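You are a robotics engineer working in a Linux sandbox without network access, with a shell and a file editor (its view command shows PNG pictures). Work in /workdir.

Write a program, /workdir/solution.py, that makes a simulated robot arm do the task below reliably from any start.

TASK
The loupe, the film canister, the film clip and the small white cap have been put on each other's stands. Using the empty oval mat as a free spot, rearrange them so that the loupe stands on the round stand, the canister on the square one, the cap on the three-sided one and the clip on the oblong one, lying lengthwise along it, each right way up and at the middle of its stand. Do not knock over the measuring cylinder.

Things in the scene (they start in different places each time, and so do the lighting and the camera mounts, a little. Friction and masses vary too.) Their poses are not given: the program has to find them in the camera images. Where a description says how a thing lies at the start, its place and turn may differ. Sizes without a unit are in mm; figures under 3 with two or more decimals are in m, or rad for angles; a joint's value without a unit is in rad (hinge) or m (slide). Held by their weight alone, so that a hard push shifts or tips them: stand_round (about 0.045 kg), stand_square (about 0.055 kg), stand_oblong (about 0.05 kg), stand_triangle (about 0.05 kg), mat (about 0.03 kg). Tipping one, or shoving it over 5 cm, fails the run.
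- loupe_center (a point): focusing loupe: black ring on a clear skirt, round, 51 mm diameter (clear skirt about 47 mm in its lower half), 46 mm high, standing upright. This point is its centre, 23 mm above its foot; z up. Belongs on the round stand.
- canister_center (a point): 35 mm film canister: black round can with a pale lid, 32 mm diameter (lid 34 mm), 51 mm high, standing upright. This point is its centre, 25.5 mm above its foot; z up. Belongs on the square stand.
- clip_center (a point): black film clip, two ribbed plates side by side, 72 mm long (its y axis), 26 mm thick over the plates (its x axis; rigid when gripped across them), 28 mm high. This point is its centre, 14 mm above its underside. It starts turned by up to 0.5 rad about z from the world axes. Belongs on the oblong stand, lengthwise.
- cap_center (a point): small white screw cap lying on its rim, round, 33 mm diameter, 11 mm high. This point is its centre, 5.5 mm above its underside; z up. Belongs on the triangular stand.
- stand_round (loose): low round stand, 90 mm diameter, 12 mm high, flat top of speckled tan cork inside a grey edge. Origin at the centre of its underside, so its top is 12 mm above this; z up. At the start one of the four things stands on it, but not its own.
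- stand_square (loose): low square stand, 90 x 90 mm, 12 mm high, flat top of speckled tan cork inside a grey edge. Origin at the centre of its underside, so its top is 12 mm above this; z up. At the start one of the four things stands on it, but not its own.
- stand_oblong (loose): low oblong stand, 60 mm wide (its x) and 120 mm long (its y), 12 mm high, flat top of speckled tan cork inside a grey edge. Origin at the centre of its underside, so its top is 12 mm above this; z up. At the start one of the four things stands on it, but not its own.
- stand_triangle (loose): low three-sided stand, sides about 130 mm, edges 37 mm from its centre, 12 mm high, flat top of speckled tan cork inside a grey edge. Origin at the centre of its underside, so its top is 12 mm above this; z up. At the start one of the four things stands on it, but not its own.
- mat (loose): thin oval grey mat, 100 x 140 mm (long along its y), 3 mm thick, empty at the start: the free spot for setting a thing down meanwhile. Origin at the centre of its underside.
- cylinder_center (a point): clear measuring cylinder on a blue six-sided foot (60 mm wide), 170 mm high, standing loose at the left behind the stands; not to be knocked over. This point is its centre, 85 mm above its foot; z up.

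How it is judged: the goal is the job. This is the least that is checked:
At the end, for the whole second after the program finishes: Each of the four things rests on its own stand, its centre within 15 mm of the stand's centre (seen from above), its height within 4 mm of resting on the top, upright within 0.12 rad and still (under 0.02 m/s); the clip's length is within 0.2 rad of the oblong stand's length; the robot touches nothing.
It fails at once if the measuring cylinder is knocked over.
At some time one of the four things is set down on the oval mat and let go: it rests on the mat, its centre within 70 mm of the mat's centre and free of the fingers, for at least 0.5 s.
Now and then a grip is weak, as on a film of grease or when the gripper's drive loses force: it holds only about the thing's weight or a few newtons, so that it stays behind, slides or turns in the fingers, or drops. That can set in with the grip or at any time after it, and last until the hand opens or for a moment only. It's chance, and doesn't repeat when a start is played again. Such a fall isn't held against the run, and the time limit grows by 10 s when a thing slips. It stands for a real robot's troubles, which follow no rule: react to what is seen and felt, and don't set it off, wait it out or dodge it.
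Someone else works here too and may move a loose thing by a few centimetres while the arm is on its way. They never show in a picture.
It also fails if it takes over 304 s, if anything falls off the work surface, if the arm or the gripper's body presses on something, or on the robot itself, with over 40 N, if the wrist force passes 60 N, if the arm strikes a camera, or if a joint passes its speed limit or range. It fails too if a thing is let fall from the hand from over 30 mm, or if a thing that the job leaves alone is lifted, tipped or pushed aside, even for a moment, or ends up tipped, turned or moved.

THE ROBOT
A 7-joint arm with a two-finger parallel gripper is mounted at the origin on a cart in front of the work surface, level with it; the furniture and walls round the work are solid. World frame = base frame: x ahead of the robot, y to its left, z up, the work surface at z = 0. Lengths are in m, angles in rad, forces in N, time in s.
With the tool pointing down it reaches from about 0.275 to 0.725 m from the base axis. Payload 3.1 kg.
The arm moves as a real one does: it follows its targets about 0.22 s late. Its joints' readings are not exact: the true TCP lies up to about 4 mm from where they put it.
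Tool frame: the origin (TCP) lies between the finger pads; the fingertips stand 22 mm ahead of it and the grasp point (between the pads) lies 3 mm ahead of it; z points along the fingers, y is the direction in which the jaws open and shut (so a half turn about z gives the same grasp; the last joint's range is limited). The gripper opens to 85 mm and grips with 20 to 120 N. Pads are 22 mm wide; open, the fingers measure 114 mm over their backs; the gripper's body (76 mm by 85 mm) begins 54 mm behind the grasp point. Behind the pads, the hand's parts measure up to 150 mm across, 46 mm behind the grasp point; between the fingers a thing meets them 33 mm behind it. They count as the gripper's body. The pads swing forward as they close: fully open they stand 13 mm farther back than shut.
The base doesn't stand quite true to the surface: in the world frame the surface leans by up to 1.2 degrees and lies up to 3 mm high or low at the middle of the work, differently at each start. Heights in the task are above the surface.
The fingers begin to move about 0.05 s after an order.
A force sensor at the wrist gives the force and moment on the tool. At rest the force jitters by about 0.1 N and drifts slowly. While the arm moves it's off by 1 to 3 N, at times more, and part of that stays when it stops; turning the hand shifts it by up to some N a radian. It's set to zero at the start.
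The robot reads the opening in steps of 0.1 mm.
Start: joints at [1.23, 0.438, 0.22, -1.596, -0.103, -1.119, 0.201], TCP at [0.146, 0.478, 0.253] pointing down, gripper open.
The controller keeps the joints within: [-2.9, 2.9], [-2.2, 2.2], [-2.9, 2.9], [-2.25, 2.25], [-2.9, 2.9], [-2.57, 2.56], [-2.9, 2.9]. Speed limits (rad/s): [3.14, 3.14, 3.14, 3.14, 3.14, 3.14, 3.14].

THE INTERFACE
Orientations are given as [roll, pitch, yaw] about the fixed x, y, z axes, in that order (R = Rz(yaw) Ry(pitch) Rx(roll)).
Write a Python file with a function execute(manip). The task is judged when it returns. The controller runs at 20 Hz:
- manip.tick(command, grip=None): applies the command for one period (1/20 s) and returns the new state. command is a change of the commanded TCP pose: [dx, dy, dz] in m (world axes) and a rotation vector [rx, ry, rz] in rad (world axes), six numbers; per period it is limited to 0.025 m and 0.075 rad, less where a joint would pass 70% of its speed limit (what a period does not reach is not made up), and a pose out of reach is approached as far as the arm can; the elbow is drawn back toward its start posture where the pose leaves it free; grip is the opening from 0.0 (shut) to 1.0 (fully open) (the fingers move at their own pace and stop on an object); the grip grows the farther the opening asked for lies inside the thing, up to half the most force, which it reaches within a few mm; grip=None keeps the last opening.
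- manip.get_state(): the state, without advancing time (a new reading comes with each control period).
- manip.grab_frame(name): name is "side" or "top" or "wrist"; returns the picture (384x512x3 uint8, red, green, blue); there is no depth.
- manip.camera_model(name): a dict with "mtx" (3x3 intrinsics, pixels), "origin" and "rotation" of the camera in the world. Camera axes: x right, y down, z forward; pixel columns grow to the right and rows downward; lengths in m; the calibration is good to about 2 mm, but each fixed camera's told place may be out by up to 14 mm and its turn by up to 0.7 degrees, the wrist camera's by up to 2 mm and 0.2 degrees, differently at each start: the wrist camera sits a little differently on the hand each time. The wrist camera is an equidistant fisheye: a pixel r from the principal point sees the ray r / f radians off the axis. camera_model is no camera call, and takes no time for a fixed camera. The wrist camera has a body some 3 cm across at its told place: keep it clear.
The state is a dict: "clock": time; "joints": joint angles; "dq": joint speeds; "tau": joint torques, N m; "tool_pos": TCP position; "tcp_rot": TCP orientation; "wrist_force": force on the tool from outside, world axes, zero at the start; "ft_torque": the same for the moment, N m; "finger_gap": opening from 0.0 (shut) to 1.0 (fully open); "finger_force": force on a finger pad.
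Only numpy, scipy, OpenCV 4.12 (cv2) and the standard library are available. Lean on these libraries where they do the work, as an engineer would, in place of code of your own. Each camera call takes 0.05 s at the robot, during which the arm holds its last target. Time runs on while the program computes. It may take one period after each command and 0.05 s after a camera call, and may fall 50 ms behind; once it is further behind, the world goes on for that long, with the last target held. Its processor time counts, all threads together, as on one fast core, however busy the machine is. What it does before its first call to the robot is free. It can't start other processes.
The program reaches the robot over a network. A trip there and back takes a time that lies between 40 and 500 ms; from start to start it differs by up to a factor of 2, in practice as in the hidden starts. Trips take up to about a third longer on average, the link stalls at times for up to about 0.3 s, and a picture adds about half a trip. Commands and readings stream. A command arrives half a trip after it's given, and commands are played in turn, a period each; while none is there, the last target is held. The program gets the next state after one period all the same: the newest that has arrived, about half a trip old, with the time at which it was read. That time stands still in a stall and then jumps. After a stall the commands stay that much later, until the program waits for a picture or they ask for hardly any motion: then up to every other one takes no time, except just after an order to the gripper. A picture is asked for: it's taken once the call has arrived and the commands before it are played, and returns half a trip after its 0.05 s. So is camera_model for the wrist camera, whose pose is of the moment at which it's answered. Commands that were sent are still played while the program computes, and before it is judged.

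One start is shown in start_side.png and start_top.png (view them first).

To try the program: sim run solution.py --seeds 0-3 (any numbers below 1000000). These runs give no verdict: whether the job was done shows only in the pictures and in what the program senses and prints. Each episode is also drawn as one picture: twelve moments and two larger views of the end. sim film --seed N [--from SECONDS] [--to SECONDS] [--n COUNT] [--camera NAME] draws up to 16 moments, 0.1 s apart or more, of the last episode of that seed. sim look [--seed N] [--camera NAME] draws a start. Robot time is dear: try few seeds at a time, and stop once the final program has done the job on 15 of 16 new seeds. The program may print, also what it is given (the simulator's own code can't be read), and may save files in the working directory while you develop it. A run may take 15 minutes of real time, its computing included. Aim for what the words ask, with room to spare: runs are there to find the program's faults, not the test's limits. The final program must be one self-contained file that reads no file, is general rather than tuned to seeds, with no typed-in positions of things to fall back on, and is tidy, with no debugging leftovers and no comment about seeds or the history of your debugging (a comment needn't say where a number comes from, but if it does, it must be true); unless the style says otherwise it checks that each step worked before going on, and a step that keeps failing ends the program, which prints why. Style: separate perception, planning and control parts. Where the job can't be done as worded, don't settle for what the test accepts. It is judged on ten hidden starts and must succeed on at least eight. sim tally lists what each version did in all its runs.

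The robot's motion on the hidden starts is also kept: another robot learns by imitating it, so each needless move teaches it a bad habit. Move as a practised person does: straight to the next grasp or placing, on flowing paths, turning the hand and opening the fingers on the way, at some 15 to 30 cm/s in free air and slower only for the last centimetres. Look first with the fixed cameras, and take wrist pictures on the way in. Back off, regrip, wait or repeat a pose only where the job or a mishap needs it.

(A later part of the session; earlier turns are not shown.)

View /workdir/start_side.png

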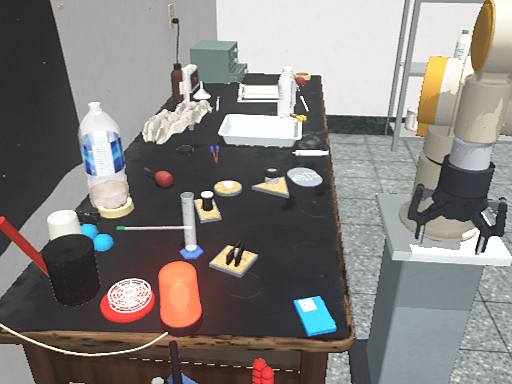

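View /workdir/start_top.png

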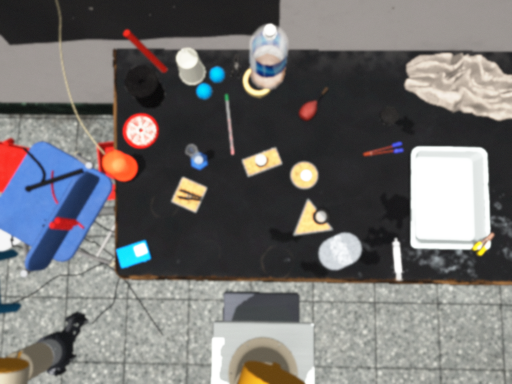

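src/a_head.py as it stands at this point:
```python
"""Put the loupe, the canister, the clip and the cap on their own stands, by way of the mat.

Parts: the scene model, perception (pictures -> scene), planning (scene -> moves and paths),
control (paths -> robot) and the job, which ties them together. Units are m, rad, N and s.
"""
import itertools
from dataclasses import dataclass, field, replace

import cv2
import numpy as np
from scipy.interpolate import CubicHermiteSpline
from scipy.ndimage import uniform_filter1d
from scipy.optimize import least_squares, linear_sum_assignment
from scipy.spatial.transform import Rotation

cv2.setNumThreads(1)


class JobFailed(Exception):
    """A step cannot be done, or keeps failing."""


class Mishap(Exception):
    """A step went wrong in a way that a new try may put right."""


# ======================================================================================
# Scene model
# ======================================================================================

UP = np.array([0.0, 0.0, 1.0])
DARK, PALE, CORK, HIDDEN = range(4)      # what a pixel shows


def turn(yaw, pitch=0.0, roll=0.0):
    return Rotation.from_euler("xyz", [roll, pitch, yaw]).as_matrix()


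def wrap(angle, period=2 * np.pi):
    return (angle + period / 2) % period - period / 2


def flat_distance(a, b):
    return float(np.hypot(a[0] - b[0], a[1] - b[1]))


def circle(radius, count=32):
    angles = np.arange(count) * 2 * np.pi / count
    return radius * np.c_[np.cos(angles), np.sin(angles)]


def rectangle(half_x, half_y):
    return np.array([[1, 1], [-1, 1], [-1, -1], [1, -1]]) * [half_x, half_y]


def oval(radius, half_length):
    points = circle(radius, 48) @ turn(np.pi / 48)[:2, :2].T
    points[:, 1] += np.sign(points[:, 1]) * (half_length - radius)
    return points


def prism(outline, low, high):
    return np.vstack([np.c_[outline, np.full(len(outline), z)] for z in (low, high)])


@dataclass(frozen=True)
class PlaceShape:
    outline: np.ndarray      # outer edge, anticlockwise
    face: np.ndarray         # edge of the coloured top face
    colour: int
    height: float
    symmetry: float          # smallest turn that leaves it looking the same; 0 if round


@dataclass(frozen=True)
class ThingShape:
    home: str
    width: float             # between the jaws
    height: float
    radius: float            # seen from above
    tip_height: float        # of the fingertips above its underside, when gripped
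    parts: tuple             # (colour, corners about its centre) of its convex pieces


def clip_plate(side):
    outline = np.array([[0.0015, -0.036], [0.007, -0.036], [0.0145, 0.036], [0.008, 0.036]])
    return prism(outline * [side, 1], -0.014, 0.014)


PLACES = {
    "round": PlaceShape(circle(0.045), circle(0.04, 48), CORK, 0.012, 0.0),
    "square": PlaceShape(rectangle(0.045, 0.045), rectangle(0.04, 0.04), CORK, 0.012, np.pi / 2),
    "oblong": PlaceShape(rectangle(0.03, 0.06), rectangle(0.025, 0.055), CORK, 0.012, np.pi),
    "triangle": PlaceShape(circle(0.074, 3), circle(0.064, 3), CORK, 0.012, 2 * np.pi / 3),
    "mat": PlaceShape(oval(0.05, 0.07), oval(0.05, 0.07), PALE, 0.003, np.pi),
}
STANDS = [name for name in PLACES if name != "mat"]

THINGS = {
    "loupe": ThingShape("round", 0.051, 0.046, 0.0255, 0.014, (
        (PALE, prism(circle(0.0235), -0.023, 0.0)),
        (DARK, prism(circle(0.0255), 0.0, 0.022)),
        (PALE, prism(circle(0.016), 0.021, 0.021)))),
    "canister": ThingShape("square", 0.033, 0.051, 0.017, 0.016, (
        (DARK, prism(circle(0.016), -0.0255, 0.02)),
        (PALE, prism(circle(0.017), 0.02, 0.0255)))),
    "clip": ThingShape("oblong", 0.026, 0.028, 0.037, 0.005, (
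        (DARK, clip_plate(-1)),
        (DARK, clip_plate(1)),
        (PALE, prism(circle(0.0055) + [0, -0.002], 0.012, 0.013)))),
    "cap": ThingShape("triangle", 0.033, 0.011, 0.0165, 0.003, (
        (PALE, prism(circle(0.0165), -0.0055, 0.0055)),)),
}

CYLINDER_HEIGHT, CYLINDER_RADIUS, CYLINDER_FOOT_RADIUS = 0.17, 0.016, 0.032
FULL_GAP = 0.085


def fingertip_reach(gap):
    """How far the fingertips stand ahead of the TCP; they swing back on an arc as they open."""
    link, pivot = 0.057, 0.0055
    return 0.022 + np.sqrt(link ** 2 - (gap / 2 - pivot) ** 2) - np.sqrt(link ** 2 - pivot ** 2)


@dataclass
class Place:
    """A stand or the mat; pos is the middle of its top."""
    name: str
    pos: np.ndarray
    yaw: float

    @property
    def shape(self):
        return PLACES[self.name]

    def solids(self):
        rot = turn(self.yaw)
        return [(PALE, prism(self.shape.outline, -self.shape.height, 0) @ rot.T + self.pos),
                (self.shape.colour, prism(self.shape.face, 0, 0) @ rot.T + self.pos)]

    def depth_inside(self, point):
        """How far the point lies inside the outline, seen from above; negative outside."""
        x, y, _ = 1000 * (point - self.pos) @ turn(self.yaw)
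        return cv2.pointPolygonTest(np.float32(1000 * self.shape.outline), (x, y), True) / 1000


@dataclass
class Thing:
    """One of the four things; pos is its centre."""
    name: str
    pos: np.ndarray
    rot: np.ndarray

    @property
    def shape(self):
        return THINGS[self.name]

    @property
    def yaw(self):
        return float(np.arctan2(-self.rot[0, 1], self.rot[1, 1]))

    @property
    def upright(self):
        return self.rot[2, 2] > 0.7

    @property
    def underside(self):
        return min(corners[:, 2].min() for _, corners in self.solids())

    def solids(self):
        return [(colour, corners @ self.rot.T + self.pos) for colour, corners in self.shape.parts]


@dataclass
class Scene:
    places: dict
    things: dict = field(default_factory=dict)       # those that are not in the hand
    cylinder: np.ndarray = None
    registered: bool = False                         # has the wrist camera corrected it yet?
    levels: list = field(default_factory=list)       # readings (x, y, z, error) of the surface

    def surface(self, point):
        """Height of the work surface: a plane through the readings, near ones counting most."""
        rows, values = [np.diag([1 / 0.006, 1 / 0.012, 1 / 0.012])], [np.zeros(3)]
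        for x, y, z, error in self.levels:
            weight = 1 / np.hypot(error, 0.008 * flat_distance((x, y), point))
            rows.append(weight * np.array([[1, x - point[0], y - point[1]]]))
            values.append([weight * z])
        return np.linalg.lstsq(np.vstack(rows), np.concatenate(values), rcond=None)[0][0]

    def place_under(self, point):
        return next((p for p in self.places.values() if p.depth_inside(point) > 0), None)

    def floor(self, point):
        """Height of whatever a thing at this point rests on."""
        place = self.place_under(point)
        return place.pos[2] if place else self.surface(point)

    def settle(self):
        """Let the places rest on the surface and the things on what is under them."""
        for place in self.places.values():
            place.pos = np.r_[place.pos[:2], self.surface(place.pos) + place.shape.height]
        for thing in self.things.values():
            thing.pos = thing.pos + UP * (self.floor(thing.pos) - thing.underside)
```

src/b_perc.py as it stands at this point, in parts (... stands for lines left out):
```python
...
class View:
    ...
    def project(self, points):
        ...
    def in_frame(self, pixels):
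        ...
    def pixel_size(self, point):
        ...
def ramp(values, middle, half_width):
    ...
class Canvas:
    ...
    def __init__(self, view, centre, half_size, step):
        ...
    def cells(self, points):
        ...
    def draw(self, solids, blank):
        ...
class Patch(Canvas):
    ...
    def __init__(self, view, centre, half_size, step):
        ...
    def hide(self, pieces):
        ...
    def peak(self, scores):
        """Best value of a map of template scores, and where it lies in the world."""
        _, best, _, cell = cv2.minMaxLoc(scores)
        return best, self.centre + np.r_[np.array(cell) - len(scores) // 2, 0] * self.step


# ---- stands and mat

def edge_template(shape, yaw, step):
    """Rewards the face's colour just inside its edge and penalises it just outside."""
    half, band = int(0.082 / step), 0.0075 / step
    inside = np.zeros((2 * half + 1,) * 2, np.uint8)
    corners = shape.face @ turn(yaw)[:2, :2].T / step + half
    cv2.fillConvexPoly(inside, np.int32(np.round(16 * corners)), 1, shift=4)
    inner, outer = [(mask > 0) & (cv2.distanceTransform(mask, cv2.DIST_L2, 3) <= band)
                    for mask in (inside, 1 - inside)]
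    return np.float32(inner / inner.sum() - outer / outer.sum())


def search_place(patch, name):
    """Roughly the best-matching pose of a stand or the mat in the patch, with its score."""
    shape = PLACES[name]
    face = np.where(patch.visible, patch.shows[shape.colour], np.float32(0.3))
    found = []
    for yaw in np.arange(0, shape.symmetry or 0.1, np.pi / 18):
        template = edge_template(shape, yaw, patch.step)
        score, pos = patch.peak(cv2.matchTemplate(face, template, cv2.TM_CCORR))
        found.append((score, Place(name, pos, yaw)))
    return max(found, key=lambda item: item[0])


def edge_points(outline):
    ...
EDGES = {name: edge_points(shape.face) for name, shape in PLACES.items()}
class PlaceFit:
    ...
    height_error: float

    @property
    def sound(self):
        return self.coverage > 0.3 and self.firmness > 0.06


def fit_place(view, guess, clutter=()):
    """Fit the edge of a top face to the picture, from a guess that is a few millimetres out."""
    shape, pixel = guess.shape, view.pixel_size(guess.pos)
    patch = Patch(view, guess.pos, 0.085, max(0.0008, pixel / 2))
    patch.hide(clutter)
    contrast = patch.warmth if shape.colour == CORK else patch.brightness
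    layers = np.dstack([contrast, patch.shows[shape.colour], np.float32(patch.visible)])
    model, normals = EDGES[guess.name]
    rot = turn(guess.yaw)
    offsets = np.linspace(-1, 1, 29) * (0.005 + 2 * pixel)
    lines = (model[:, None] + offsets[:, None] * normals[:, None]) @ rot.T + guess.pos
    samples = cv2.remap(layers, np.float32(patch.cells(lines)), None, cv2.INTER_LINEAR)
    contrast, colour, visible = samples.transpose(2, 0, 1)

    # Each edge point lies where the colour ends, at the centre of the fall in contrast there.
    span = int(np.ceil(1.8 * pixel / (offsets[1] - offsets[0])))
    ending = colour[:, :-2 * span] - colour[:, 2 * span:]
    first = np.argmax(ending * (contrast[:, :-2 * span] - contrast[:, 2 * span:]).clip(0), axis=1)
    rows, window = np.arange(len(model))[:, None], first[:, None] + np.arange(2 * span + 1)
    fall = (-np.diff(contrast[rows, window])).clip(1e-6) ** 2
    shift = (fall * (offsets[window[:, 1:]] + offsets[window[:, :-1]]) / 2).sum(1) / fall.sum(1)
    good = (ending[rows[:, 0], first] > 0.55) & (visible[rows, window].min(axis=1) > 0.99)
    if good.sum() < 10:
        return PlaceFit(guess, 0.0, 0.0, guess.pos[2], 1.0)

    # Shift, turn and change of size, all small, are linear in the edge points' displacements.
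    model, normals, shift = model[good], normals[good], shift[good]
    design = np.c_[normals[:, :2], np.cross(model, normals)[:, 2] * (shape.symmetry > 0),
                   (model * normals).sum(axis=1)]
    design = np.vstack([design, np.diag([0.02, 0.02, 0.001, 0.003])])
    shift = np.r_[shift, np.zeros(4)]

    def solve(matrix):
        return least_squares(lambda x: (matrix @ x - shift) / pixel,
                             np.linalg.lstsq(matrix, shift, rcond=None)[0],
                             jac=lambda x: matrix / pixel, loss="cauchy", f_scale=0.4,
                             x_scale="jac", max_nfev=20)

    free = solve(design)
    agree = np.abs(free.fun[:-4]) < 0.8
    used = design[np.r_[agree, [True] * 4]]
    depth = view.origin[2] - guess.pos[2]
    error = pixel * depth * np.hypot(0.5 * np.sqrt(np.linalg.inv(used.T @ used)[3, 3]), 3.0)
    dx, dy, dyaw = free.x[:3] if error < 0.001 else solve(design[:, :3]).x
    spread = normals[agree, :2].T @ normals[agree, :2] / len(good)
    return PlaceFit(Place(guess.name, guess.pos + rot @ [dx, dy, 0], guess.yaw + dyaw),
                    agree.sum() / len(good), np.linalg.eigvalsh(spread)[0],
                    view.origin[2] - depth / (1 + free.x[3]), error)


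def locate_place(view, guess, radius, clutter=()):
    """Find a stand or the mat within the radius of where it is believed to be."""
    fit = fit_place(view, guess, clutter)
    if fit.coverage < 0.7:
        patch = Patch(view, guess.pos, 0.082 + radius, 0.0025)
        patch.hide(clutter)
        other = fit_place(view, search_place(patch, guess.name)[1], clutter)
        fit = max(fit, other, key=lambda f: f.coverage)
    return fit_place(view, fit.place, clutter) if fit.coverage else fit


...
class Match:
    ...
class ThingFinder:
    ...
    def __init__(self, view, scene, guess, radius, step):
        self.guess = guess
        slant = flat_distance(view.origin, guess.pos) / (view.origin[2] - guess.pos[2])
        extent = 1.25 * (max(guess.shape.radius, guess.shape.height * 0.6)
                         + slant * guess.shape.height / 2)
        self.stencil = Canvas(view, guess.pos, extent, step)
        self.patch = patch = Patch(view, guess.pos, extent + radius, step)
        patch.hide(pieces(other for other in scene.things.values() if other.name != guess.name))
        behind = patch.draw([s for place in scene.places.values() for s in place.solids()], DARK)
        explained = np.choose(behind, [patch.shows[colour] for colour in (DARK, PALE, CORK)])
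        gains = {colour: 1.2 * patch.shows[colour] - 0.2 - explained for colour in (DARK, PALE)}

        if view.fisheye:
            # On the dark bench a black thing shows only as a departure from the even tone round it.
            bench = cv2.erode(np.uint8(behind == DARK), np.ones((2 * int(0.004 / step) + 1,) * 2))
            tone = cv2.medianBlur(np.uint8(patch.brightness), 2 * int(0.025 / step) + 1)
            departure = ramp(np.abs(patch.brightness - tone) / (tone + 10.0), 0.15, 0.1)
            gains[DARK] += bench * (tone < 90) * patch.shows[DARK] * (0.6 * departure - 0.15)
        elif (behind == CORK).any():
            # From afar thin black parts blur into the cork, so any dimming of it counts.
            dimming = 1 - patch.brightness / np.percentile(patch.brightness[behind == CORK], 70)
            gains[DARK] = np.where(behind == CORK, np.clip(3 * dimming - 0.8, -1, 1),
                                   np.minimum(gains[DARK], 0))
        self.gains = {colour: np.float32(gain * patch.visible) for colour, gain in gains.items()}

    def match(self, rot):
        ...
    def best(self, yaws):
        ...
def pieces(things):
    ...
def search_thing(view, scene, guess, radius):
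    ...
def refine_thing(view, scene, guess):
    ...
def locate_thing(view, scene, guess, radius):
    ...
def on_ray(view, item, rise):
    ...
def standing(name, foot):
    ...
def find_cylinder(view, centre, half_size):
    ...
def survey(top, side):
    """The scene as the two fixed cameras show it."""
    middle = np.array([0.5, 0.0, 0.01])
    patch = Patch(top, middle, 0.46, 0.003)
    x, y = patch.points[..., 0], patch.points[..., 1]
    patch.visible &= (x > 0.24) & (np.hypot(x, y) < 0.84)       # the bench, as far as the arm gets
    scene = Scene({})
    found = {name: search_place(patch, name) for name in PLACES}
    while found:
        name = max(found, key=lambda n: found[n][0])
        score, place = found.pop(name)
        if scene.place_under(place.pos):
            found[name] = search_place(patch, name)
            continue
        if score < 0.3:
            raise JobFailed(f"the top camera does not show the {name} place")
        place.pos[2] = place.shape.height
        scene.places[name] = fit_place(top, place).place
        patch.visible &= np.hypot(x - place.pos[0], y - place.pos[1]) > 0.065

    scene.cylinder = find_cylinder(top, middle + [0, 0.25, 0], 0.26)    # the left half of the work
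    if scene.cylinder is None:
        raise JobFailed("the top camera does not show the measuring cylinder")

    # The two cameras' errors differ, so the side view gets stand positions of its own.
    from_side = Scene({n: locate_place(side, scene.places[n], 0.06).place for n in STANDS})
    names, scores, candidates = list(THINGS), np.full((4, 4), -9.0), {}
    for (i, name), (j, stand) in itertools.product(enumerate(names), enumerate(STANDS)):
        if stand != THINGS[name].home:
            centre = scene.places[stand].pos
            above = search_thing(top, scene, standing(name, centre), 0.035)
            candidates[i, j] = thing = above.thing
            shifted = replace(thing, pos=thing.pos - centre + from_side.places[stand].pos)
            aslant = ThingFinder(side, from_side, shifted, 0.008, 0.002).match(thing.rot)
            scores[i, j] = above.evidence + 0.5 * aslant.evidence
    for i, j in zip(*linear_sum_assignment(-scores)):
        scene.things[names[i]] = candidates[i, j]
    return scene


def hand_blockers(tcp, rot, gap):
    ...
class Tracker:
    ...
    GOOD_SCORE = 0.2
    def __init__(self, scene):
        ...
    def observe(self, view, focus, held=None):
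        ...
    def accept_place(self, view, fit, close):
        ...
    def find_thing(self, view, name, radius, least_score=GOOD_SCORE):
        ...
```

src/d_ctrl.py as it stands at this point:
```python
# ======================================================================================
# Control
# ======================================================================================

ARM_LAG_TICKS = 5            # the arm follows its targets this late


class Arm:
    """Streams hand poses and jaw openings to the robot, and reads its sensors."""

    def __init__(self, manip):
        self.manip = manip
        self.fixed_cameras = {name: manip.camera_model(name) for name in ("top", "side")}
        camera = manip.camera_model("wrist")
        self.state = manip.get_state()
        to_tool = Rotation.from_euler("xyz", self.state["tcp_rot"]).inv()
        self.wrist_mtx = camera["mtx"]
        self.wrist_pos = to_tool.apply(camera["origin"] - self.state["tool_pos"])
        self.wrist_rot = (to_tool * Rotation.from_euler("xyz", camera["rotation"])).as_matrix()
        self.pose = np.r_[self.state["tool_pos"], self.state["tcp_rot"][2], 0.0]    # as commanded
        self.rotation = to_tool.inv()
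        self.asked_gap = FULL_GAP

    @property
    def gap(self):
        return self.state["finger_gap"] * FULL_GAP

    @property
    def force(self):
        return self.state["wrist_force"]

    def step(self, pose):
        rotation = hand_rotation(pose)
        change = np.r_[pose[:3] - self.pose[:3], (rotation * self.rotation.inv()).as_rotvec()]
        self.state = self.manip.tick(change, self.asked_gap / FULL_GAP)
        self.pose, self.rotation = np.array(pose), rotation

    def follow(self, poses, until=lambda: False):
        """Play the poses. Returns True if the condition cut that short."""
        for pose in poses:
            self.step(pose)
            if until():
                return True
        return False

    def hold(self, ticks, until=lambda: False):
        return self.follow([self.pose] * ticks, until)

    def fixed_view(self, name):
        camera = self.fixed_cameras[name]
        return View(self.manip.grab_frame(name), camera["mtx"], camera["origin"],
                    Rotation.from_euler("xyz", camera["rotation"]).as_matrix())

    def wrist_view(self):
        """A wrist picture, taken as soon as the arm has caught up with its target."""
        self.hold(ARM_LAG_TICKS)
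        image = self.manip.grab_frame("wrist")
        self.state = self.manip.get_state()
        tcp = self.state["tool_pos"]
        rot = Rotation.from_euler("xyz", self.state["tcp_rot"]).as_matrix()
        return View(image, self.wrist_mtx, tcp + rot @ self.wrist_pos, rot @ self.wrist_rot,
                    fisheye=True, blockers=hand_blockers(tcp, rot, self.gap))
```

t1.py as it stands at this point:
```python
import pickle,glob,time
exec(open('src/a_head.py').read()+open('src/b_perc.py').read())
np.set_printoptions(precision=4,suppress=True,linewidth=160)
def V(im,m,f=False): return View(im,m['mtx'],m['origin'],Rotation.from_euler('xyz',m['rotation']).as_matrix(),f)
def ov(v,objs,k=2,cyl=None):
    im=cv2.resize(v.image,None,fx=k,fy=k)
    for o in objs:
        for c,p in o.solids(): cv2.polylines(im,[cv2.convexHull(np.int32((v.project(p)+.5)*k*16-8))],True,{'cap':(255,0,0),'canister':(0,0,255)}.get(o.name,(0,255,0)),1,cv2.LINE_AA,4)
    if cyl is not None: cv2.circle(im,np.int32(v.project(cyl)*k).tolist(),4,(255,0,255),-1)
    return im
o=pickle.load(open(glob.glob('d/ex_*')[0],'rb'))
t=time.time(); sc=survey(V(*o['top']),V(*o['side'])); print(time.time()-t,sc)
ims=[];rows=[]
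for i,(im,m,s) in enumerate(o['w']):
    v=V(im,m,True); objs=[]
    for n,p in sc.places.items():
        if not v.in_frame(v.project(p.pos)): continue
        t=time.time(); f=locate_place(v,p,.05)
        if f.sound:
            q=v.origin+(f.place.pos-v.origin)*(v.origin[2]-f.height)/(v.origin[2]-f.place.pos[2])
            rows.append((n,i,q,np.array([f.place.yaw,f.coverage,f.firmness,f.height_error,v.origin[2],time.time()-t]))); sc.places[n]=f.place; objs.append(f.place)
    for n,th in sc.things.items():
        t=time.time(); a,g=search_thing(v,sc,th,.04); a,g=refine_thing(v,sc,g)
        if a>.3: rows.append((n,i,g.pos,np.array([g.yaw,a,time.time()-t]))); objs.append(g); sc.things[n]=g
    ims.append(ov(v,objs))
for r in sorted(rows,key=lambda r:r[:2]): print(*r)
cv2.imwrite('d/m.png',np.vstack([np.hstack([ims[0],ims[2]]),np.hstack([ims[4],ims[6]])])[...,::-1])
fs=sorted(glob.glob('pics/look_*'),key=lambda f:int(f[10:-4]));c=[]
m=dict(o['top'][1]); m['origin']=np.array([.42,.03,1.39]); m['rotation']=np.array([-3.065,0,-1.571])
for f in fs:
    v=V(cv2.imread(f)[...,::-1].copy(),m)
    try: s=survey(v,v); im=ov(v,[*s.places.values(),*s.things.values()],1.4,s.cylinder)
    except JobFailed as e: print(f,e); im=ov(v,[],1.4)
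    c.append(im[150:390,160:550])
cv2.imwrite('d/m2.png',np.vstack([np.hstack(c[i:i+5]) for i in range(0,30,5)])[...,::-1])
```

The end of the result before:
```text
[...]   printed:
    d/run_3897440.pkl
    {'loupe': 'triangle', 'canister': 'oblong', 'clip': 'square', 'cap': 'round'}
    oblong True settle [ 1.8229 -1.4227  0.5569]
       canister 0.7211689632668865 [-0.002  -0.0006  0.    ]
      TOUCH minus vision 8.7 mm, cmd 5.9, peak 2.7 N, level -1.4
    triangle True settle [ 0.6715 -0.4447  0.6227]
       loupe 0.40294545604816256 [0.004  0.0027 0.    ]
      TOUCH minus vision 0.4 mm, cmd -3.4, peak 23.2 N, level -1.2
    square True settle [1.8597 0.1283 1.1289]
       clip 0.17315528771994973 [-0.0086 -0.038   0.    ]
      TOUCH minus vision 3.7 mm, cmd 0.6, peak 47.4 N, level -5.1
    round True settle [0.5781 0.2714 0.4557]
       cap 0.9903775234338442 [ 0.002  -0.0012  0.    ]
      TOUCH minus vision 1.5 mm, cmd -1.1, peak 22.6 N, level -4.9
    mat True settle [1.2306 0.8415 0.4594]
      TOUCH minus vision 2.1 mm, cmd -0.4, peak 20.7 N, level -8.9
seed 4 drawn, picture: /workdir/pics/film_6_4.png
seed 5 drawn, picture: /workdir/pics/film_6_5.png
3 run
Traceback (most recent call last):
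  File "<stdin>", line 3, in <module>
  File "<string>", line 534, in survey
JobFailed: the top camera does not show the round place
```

```bash
cd /workdir; cat > t3.py <<'E'
exec(open('tl.py').read())
o=pickle.load(open(glob.glob('d/ex_*')[0],'rb'))
patch=Patch(V(*o['top']),[.5,0,.01],.46,.003); x,y=patch.points[...,0],patch.points[...,1]; patch.visible &= (x > 0.24) & (np.hypot(x, y) < 0.84)
for n in PLACES: print(search_place(patch,n))
ims=[]
def cl(p): return cv2.resize(np.uint8(np.dstack([p.shows[CORK],p.shows[PALE],~p.visible])*255),(512,512))
ims.append(cl(patch))
for f,i in (('d/run_4284358.pkl',4),('d/run_3897440.pkl',4)):
    r=pickle.load(open(f,'rb')); vs=[View(**v[0]) for v in r['views']]
    sc=survey(vs[0],vs[1]); ims.append(ov(vs[0],sc.things.values(),2)[100:612,250:762]); tr=Tracker(sc); n=sc.place_under(sc.things['clip'].pos).name; tr.observe(vs[i],n)
    m=locate_thing(vs[i],sc,sc.things['clip'],.04); ims.append(ov(vs[i],[m.thing,sc.places[n]],3)[350:862,350:862])
    F=ThingFinder(vs[i],sc,m.thing,.02,.0007); ims.append(cl(F.patch))
    k=r['views'][3][1]; L=r['log']; print(r['views'][3][2],r['views'][3][3]['tool_pos'],r['views'][3][3]['clock'])
    for c,g,s in L[:2]+L[k-3:k+16:2]: print(s['clock'],s['tool_pos'],c[:3])
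r=pickle.load(open('d/run_3881023.pkl','rb')); vs=[View(**v[0]) for v in r['views']];sc=survey(vs[0],vs[1]); ims.append(ov(vs[0],[*sc.things.values(),*sc.places.values()],2)[100:612,280:792])
cv2.imwrite('d/m.png',np.vstack([np.hstack(ims[:4]),np.hstack(ims[4:])])[...,::-1])
E
python3 t3.py
```

View /workdir/d/m.png

```text
(0.47104644775390625, Place(name='round', pos=array([ 0.458, -0.123,  0.01 ]), yaw=np.float64(0.0)))
(0.48543834686279297, Place(name='square', pos=array([ 0.455, -0.123,  0.01 ]), yaw=np.float64(1.2217304763960306)))
(0.47666141390800476, Place(name='oblong', pos=array([ 0.566, -0.141,  0.01 ]), yaw=np.float64(2.792526803190927)))
(0.4890526235103607, Place(name='triangle', pos=array([ 0.701, -0.159,  0.01 ]), yaw=np.float64(1.9198621771937625)))
(0.7568042278289795, Place(name='mat', pos=array([0.392, 0.234, 0.01 ]), yaw=np.float64(2.792526803190927)))
[0.6887 0.1533 0.103  0.9259 0.    ] [0.6897 0.1564 0.1056] 15.2833
1.9833 [0.1449 0.4755 0.2514] [ 0.0002 -0.0002 -0.0001]
2.0333 [0.1449 0.4755 0.2514] [ 0.001  -0.0007 -0.0004]
14.4 [0.5916 0.1957 0.1129] [0. 0. 0.]
14.4917 [0.6145 0.187  0.1128] [0. 0. 0.]
15.375 [0.6898 0.1562 0.1054] [ 0.0006 -0.001   0.    ]
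15.475 [0.6899 0.1561 0.1051] [ 0.0019 -0.0034  0.    ]
15.6083 [0.69  0.156 0.105] [ 0.0023 -0.0041  0.    ]
15.7917 [0.69   0.1559 0.105 ] [ 0.0023 -0.004   0.    ]
15.8833 [0.6901 0.1559 0.1049] [ 0.0013 -0.0023  0.    ]
15.9833 [0.6901 0.1558 0.1049] [ 0.0001 -0.0003  0.    ]
16.0417 [0.6902 0.1557 0.1049] [0. 0. 0.]
16.1417 [0.6912 0.1542 0.105 ] [0. 0. 0.]
[0.6785 0.1546 0.1008 1.6233 0.    ] [0.6792 0.1542 0.1014] 13.5583
2.2667 [0.1455 0.4783 0.2532] [ 0.0002 -0.0001 -0.0001]
2.3833 [0.1455 0.4783 0.2532] [ 0.0009 -0.0005 -0.0003]
12.5 [0.5832 0.1239 0.1234] [0. 0. 0.]
12.5583 [0.5948 0.1251 0.123 ] [0. 0. 0.]
13.7333 [0.6792 0.1544 0.1011] [0.0008 0.0008 0.    ]
13.8833 [0.6792 0.1544 0.101 ] [0.0028 0.0026 0.    ]
14.0333 [0.6793 0.1544 0.101 ] [0.0033 0.0031 0.    ]
14.1333 [0.6793 0.1544 0.101 ] [0.0019 0.0018 0.    ]
14.175 [0.6793 0.1544 0.1009] [0.0002 0.0002 0.    ]
14.2667 [0.6793 0.1544 0.1009] [0. 0. 0.]
14.3667 [0.6793 0.1544 0.101 ] [0. 0. 0.]
14.525 [0.6806 0.1554 0.1013] [0. 0. 0.]
```

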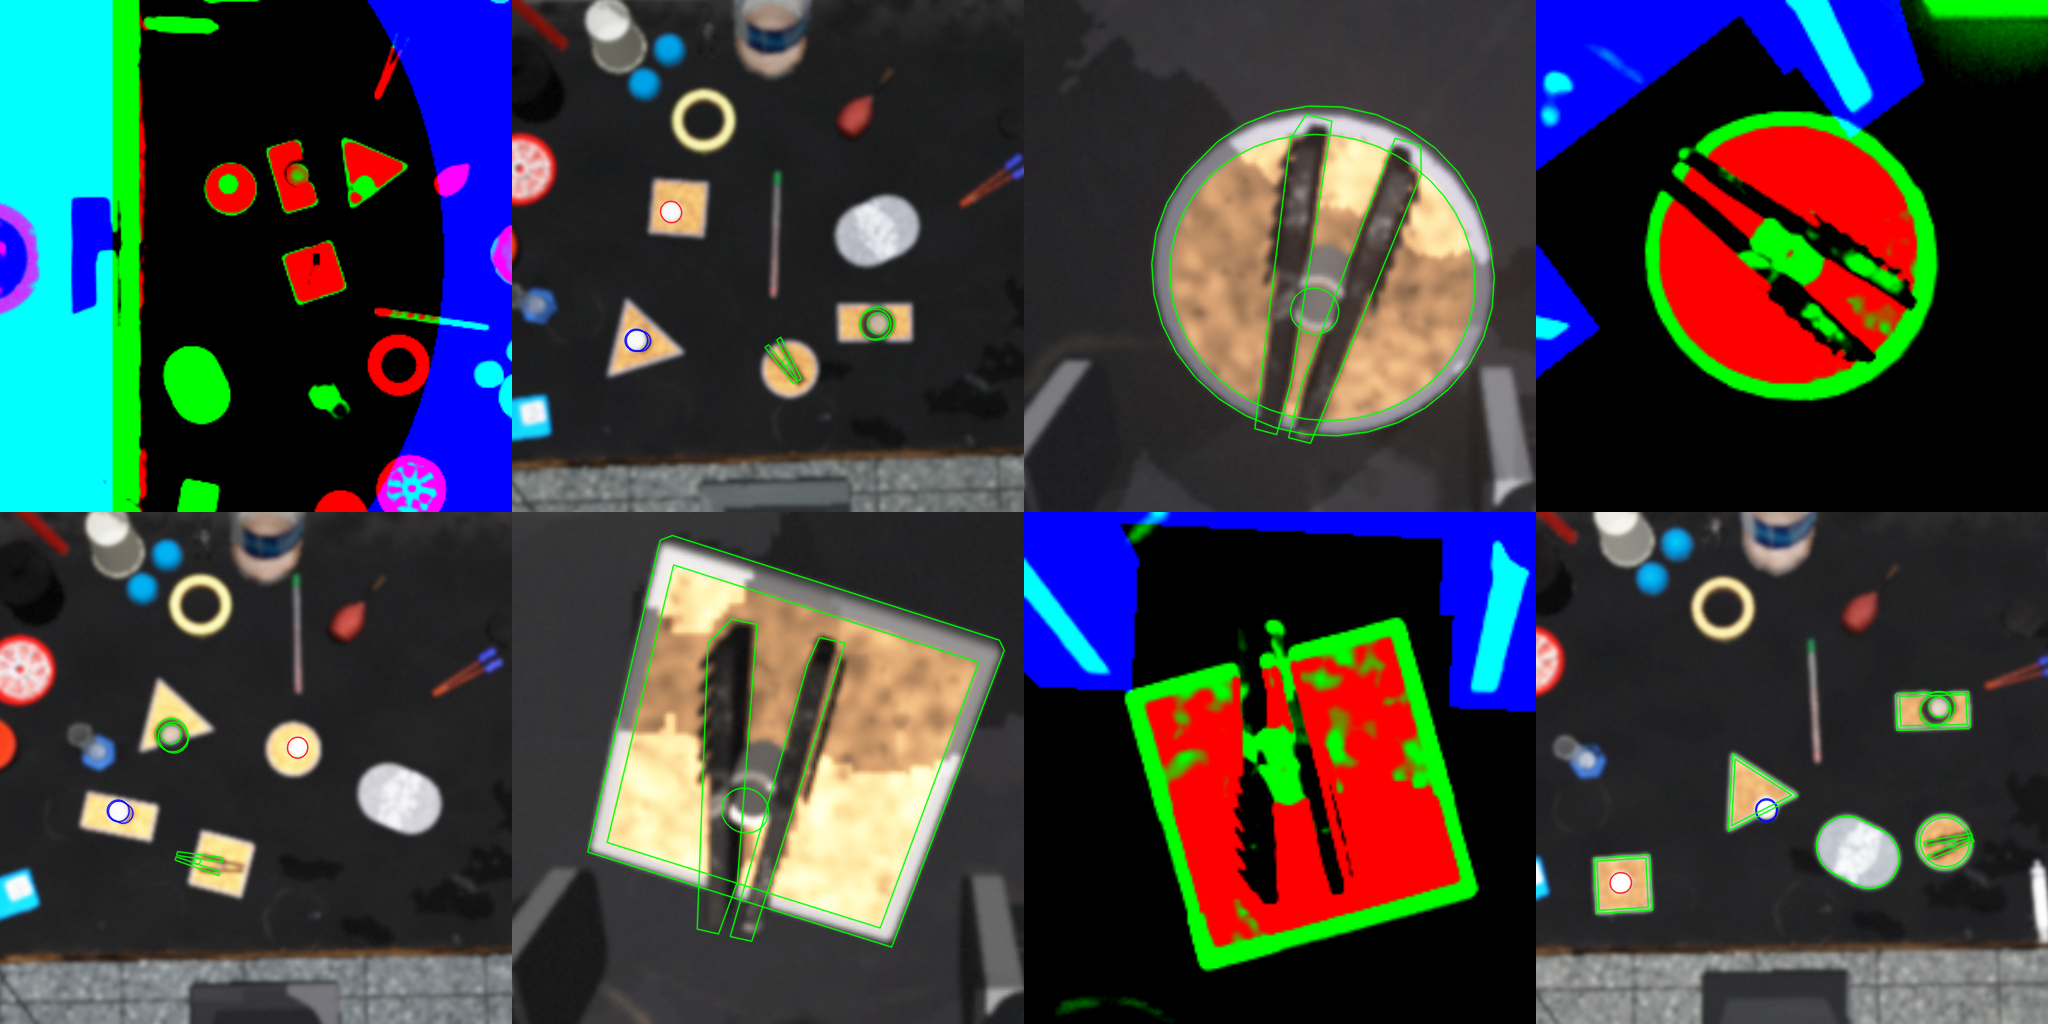

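```bash
cd /workdir; cat > ed.py <<'E'
def ed(p,*pairs):
    p='src/'+p; s=open(p).read()
    for a,b in zip(pairs[::2],pairs[1::2]):
        assert s.count(a)==1,(s.count(a),a); s=s.replace(a,b)
    open(p,'w').write(s)
E
python3 - <<'E'
from ed import ed
ed('a_head.py','prism(circle(0.0055) + [0, -0.002], 0.012, 0.013)','prism(circle(0.005) + [0, -0.002], -0.01, 0.011)',
'[[0.0015, -0.036], [0.007, -0.036], [0.0145, 0.036], [0.008, 0.036]]','[[0.002, -0.036], [0.0068, -0.036], [0.0145, 0.035], [0.009, 0.035]]')
ed('b_perc.py','''def edge_template(shape, yaw, step):
    """Rewards the face's colour just inside its edge and penalises it just outside."""
    half, band = int(0.082 / step), 0.0075 / step''','''def edge_template(outline, yaw, step):
    """Rewards a colour just inside the outline and penalises it just outside."""
    half, band = int(0.085 / step), 0.0075 / step''',
'corners = shape.face @ turn','corners = outline @ turn',
'''    face = np.where(patch.visible, patch.shows[shape.colour], np.float32(0.3))
''','''    outline, face = shape.face, patch.shows[shape.colour]
    if shape.colour == CORK and not patch.view.fisheye:     # from afar the rim blurs into the cork
        outline, face = shape.outline, cv2.dilate(face, np.ones((5, 5))) * (1 - patch.shows[DARK])
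    face = np.where(patch.visible, face, np.float32(0.3))
''','edge_template(shape, yaw, patch.step)','edge_template(outline, yaw, patch.step)','0.082 + radius','0.085 + radius',
'''def fit_place(view, guess, clutter=()):''','def fit_place(view, guess):','''pixel / 2))
    patch.hide(clutter)
''','''pixel / 2))
''','def locate_place(view, guess, radius, clutter=()):','def locate_place(view, guess, radius):','fit = fit_place(view, guess, clutter)','fit = fit_place(view, guess)','        patch.hide(clutter)\n','','[1], clutter)','[1])','fit.place, clutter)','fit.place)',
'''        if view.fisheye:
            # On the dark''','''        on_cork = (behind == CORK) & patch.visible
        cork_level = np.percentile(patch.brightness[on_cork], 70) + 1 if on_cork.any() else 255
        dimming = 1 - patch.brightness / cork_level
        if view.fisheye:
            # Against cork even the gloss on a black thing is dim.
            dim = ramp(dimming, 0.5, 0.06) * (1 - 0.5 * patch.shows[CORK])
            gains[DARK] = np.where(on_cork, np.maximum(gains[DARK], 2 * dim - 1), gains[DARK])
            # On the dark''','''        elif (behind == CORK).any():
''','''        else:
''','''            dimming = 1 - patch.brightness / np.percentile(patch.brightness[behind == CORK], 70)
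            gains[DARK] = np.where(behind == CORK, np.clip(3 * dimming - 0.8, -1, 1),
                                   np.minimum(gains[DARK], 0))
''','''            gains[DARK] = np.where(behind == DARK, np.minimum(gains[DARK], 0),
                                   np.clip(2.5 * dimming - np.where(on_cork, 0.4, 1.2), -1, 1))
''','''            candidates[i, j] = thing = above.thing
''','''            candidates[i, j] = thing = above.thing
            while scene.places[stand].depth_inside(thing.pos) < 0.005:
                thing.pos[:2] += 0.1 * (centre - thing.pos)[:2]
''','''        scene.places[name] = fit_place(top, place).place
''','''        scene.places[name] = place
''','''    from_side = Scene({n: locate_place(side, scene.places[n], 0.06).place for n in STANDS})
''','''    from_side = Scene({name: search_place(Patch(side, scene.places[name].pos, 0.15, 0.002), name)[1]
                       for name in STANDS})
''')
ed('d_ctrl.py','''        self.pose = np.r_[self.state["tool_pos"], self.state["tcp_rot"][2], 0.0]    # as commanded
''','''        self.pose = np.r_[self.state["tool_pos"], self.state["tcp_rot"][2], 0.0]    # the target
''','''        tcp = self.state["tool_pos"]
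''','''        tcp = self.state["tool_pos"]
        if np.abs(self.state["dq"]).max() < 0.03:       # at rest: count the next steps from here
            self.pose[:3] = tcp
            self.rotation = Rotation.from_euler("xyz", self.state["tcp_rot"])
''')
E
cat > src/e_job.py <<'E'
# ======================================================================================
# The job
# ======================================================================================

class Job:
    def __init__(self, manip):
        self.arm = Arm(manip)
        self.scene = survey(self.arm.fixed_view("top"), self.arm.fixed_view("side"))
        self.tracker = Tracker(self.scene)

    def run(self):
        for _ in range(9):
            moves = plan_moves(self.scene, self.arm.pose)
            print(round(self.arm.state['clock'],1), moves)
            if not moves:
                break
            grip = self.pick(moves)
            self.put(grip, moves)
        self.arm.follow(plan_line(self.arm.pose, raised(self.arm.pose, 0.16), CRUISE_SPEED))
        self.arm.wrist_view(); self.arm.fixed_view("top"); self.arm.fixed_view("side")

    def pick(self, moves):
        arm, scene, name = self.arm, self.scene, moves[0][0]
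        thing = scene.things[name]
        hover = grasp_pose(thing, plan_yaw(scene, moves, arm.pose[3], False))
        hover[2] = thing.underside + LOOK_HEIGHT
        path = plan_transit(scene, arm.pose, hover, max(arm.asked_gap, open_gap(name)))
        arm.follow(path[:len(path) // 2])
        arm.asked_gap = open_gap(name)
        arm.follow(path[len(path) // 2:])
        view = arm.wrist_view()
        p0=thing.pos.copy()
        ok=self.tracker.observe(view, scene.place_under(thing.pos).name)
        m=locate_thing(view,scene,scene.things[name],.05)
        print('  pick',name,ok,'%.2f'%m.score,m.thing.pos-p0,np.array(scene.levels[-1]))
        if not self.tracker.find_thing(view, name, 0.05):
            raise JobFailed("not found")
        thing = scene.things[name]
        yaw = arm.pose[3] + (wrap(thing.yaw + np.pi / 2 - arm.pose[3], np.pi) if name == "clip" else 0)
        goal = grasp_pose(thing, yaw)
        arm.follow(plan_descent(arm.pose, goal, thing.shape.height - thing.shape.tip_height))
        arm.hold(2)
        arm.asked_gap = thing.shape.width - 0.008
        arm.hold(40, lambda: arm.state["finger_force"] > 15)
        print('  gap',arm.gap,arm.state["finger_force"],arm.force)
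        return Grip.between(goal, scene.things.pop(name))

    def put(self, grip, moves):
        arm, scene, goal = self.arm, self.scene, moves[0][1]
        yaw = plan_yaw(scene, moves, arm.pose[3], True)
        hover = raised(release_pose(grip, scene.places[goal], yaw), CARRY_HEIGHT)
        arm.follow(plan_transit(scene, arm.pose, hover, arm.gap, grip))
        view = arm.wrist_view()
        p0=scene.places[goal].pos.copy(); held=grip.thing_at(arm.pose)
        ok=self.tracker.observe(view, goal, held)
        m=ThingFinder(view,scene,held,.015,.0007).best(np.linspace(-.2,.2,11))
        print('  put',goal,ok,scene.places[goal].pos-p0,np.array(scene.levels[-1]),'held %.2f'%m.score,Grip.between(arm.pose,m.thing).pos-grip.pos,'%.2f'%(m.thing.yaw-held.yaw),'%.4f %.1f'%(arm.gap,arm.state["finger_force"]))
        if arm.gap<THINGS[grip.name].width-.007:
            arm.asked_gap=.085; arm.follow(plan_line(arm.pose, raised(arm.pose, 0.12), CRUISE_SPEED)); arm.wrist_view(); arm.fixed_view("top"); arm.fixed_view("side")
            raise JobFailed("dropped")
        place = scene.places[goal]
        if grip.name == "clip" and goal != "mat":
            yaw += wrap(place.yaw - held.yaw, np.pi)
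        arm.follow(plan_descent(arm.pose, raised(release_pose(grip, place, yaw), 0.002 if goal=="mat" else .0005), 0.01))
        arm.hold(4)
        arm.asked_gap = open_gap(grip.name)
        F=[]
        arm.hold(40, lambda: F.append(arm.force[2]) or arm.gap > THINGS[grip.name].width + 0.008)
        print('  F %.1f'%(max(F)-F[0]))
        scene.things[grip.name] = grip.thing_at(arm.pose)
        scene.settle()


def execute(manip):
    try:
        Job(manip).run()
    except JobFailed as failure:
        print(f"Stopped: {failure}")
E
cat > mk.sh <<'E'
cat src/[a-e]_*.py > solution.py; cat solution.py src/z_rec.py > dev.py
E
sh mk.sh
cat > t4.py <<'E'
exec(open('tl.py').read())
o=pickle.load(open(glob.glob('d/ex_*')[0],'rb'))
fs=sorted(glob.glob('pics/look_*'),key=lambda f:int(f[10:-4]))[6:30];c=[]
m=dict(o['top'][1]); m['origin']=np.array([.42,.03,1.39]); m['rotation']=np.array([-3.065,0,-1.571])
P=[]
for f in glob.glob('d/start*')+glob.glob('d/ex*'):
    o=pickle.load(open(f,'rb')); P.append((V(*o['top']),V(*o['side'])))
for f in glob.glob('d/run*'): P.append([View(**v[0]) for v in pickle.load(open(f,'rb'))['views'][:2]])
P+=[[V(cv2.imread(f)[...,::-1].copy(),m)]*2 for f in fs]
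for v,w in P[:30]:
    try: s=survey(v,w); im=ov(v,[*s.things.values()],1.4,s.cylinder); [cv2.putText(im,n[:3],np.int32(v.project(p.pos)*1.4+[-10,38]).tolist(),0,.4,(255,255,0)) for n,p in s.places.items()]
    except JobFailed as e: print(f,e); im=ov(v,[],1.4)
    c.append(im[150:390,160:550])
cv2.imwrite('d/m2.png',np.vstack([np.hstack(c[i:i+5]) for i in range(0,30,5)])[...,::-1])
E
python3 t4.py
```

View /workdir/d/m2.png

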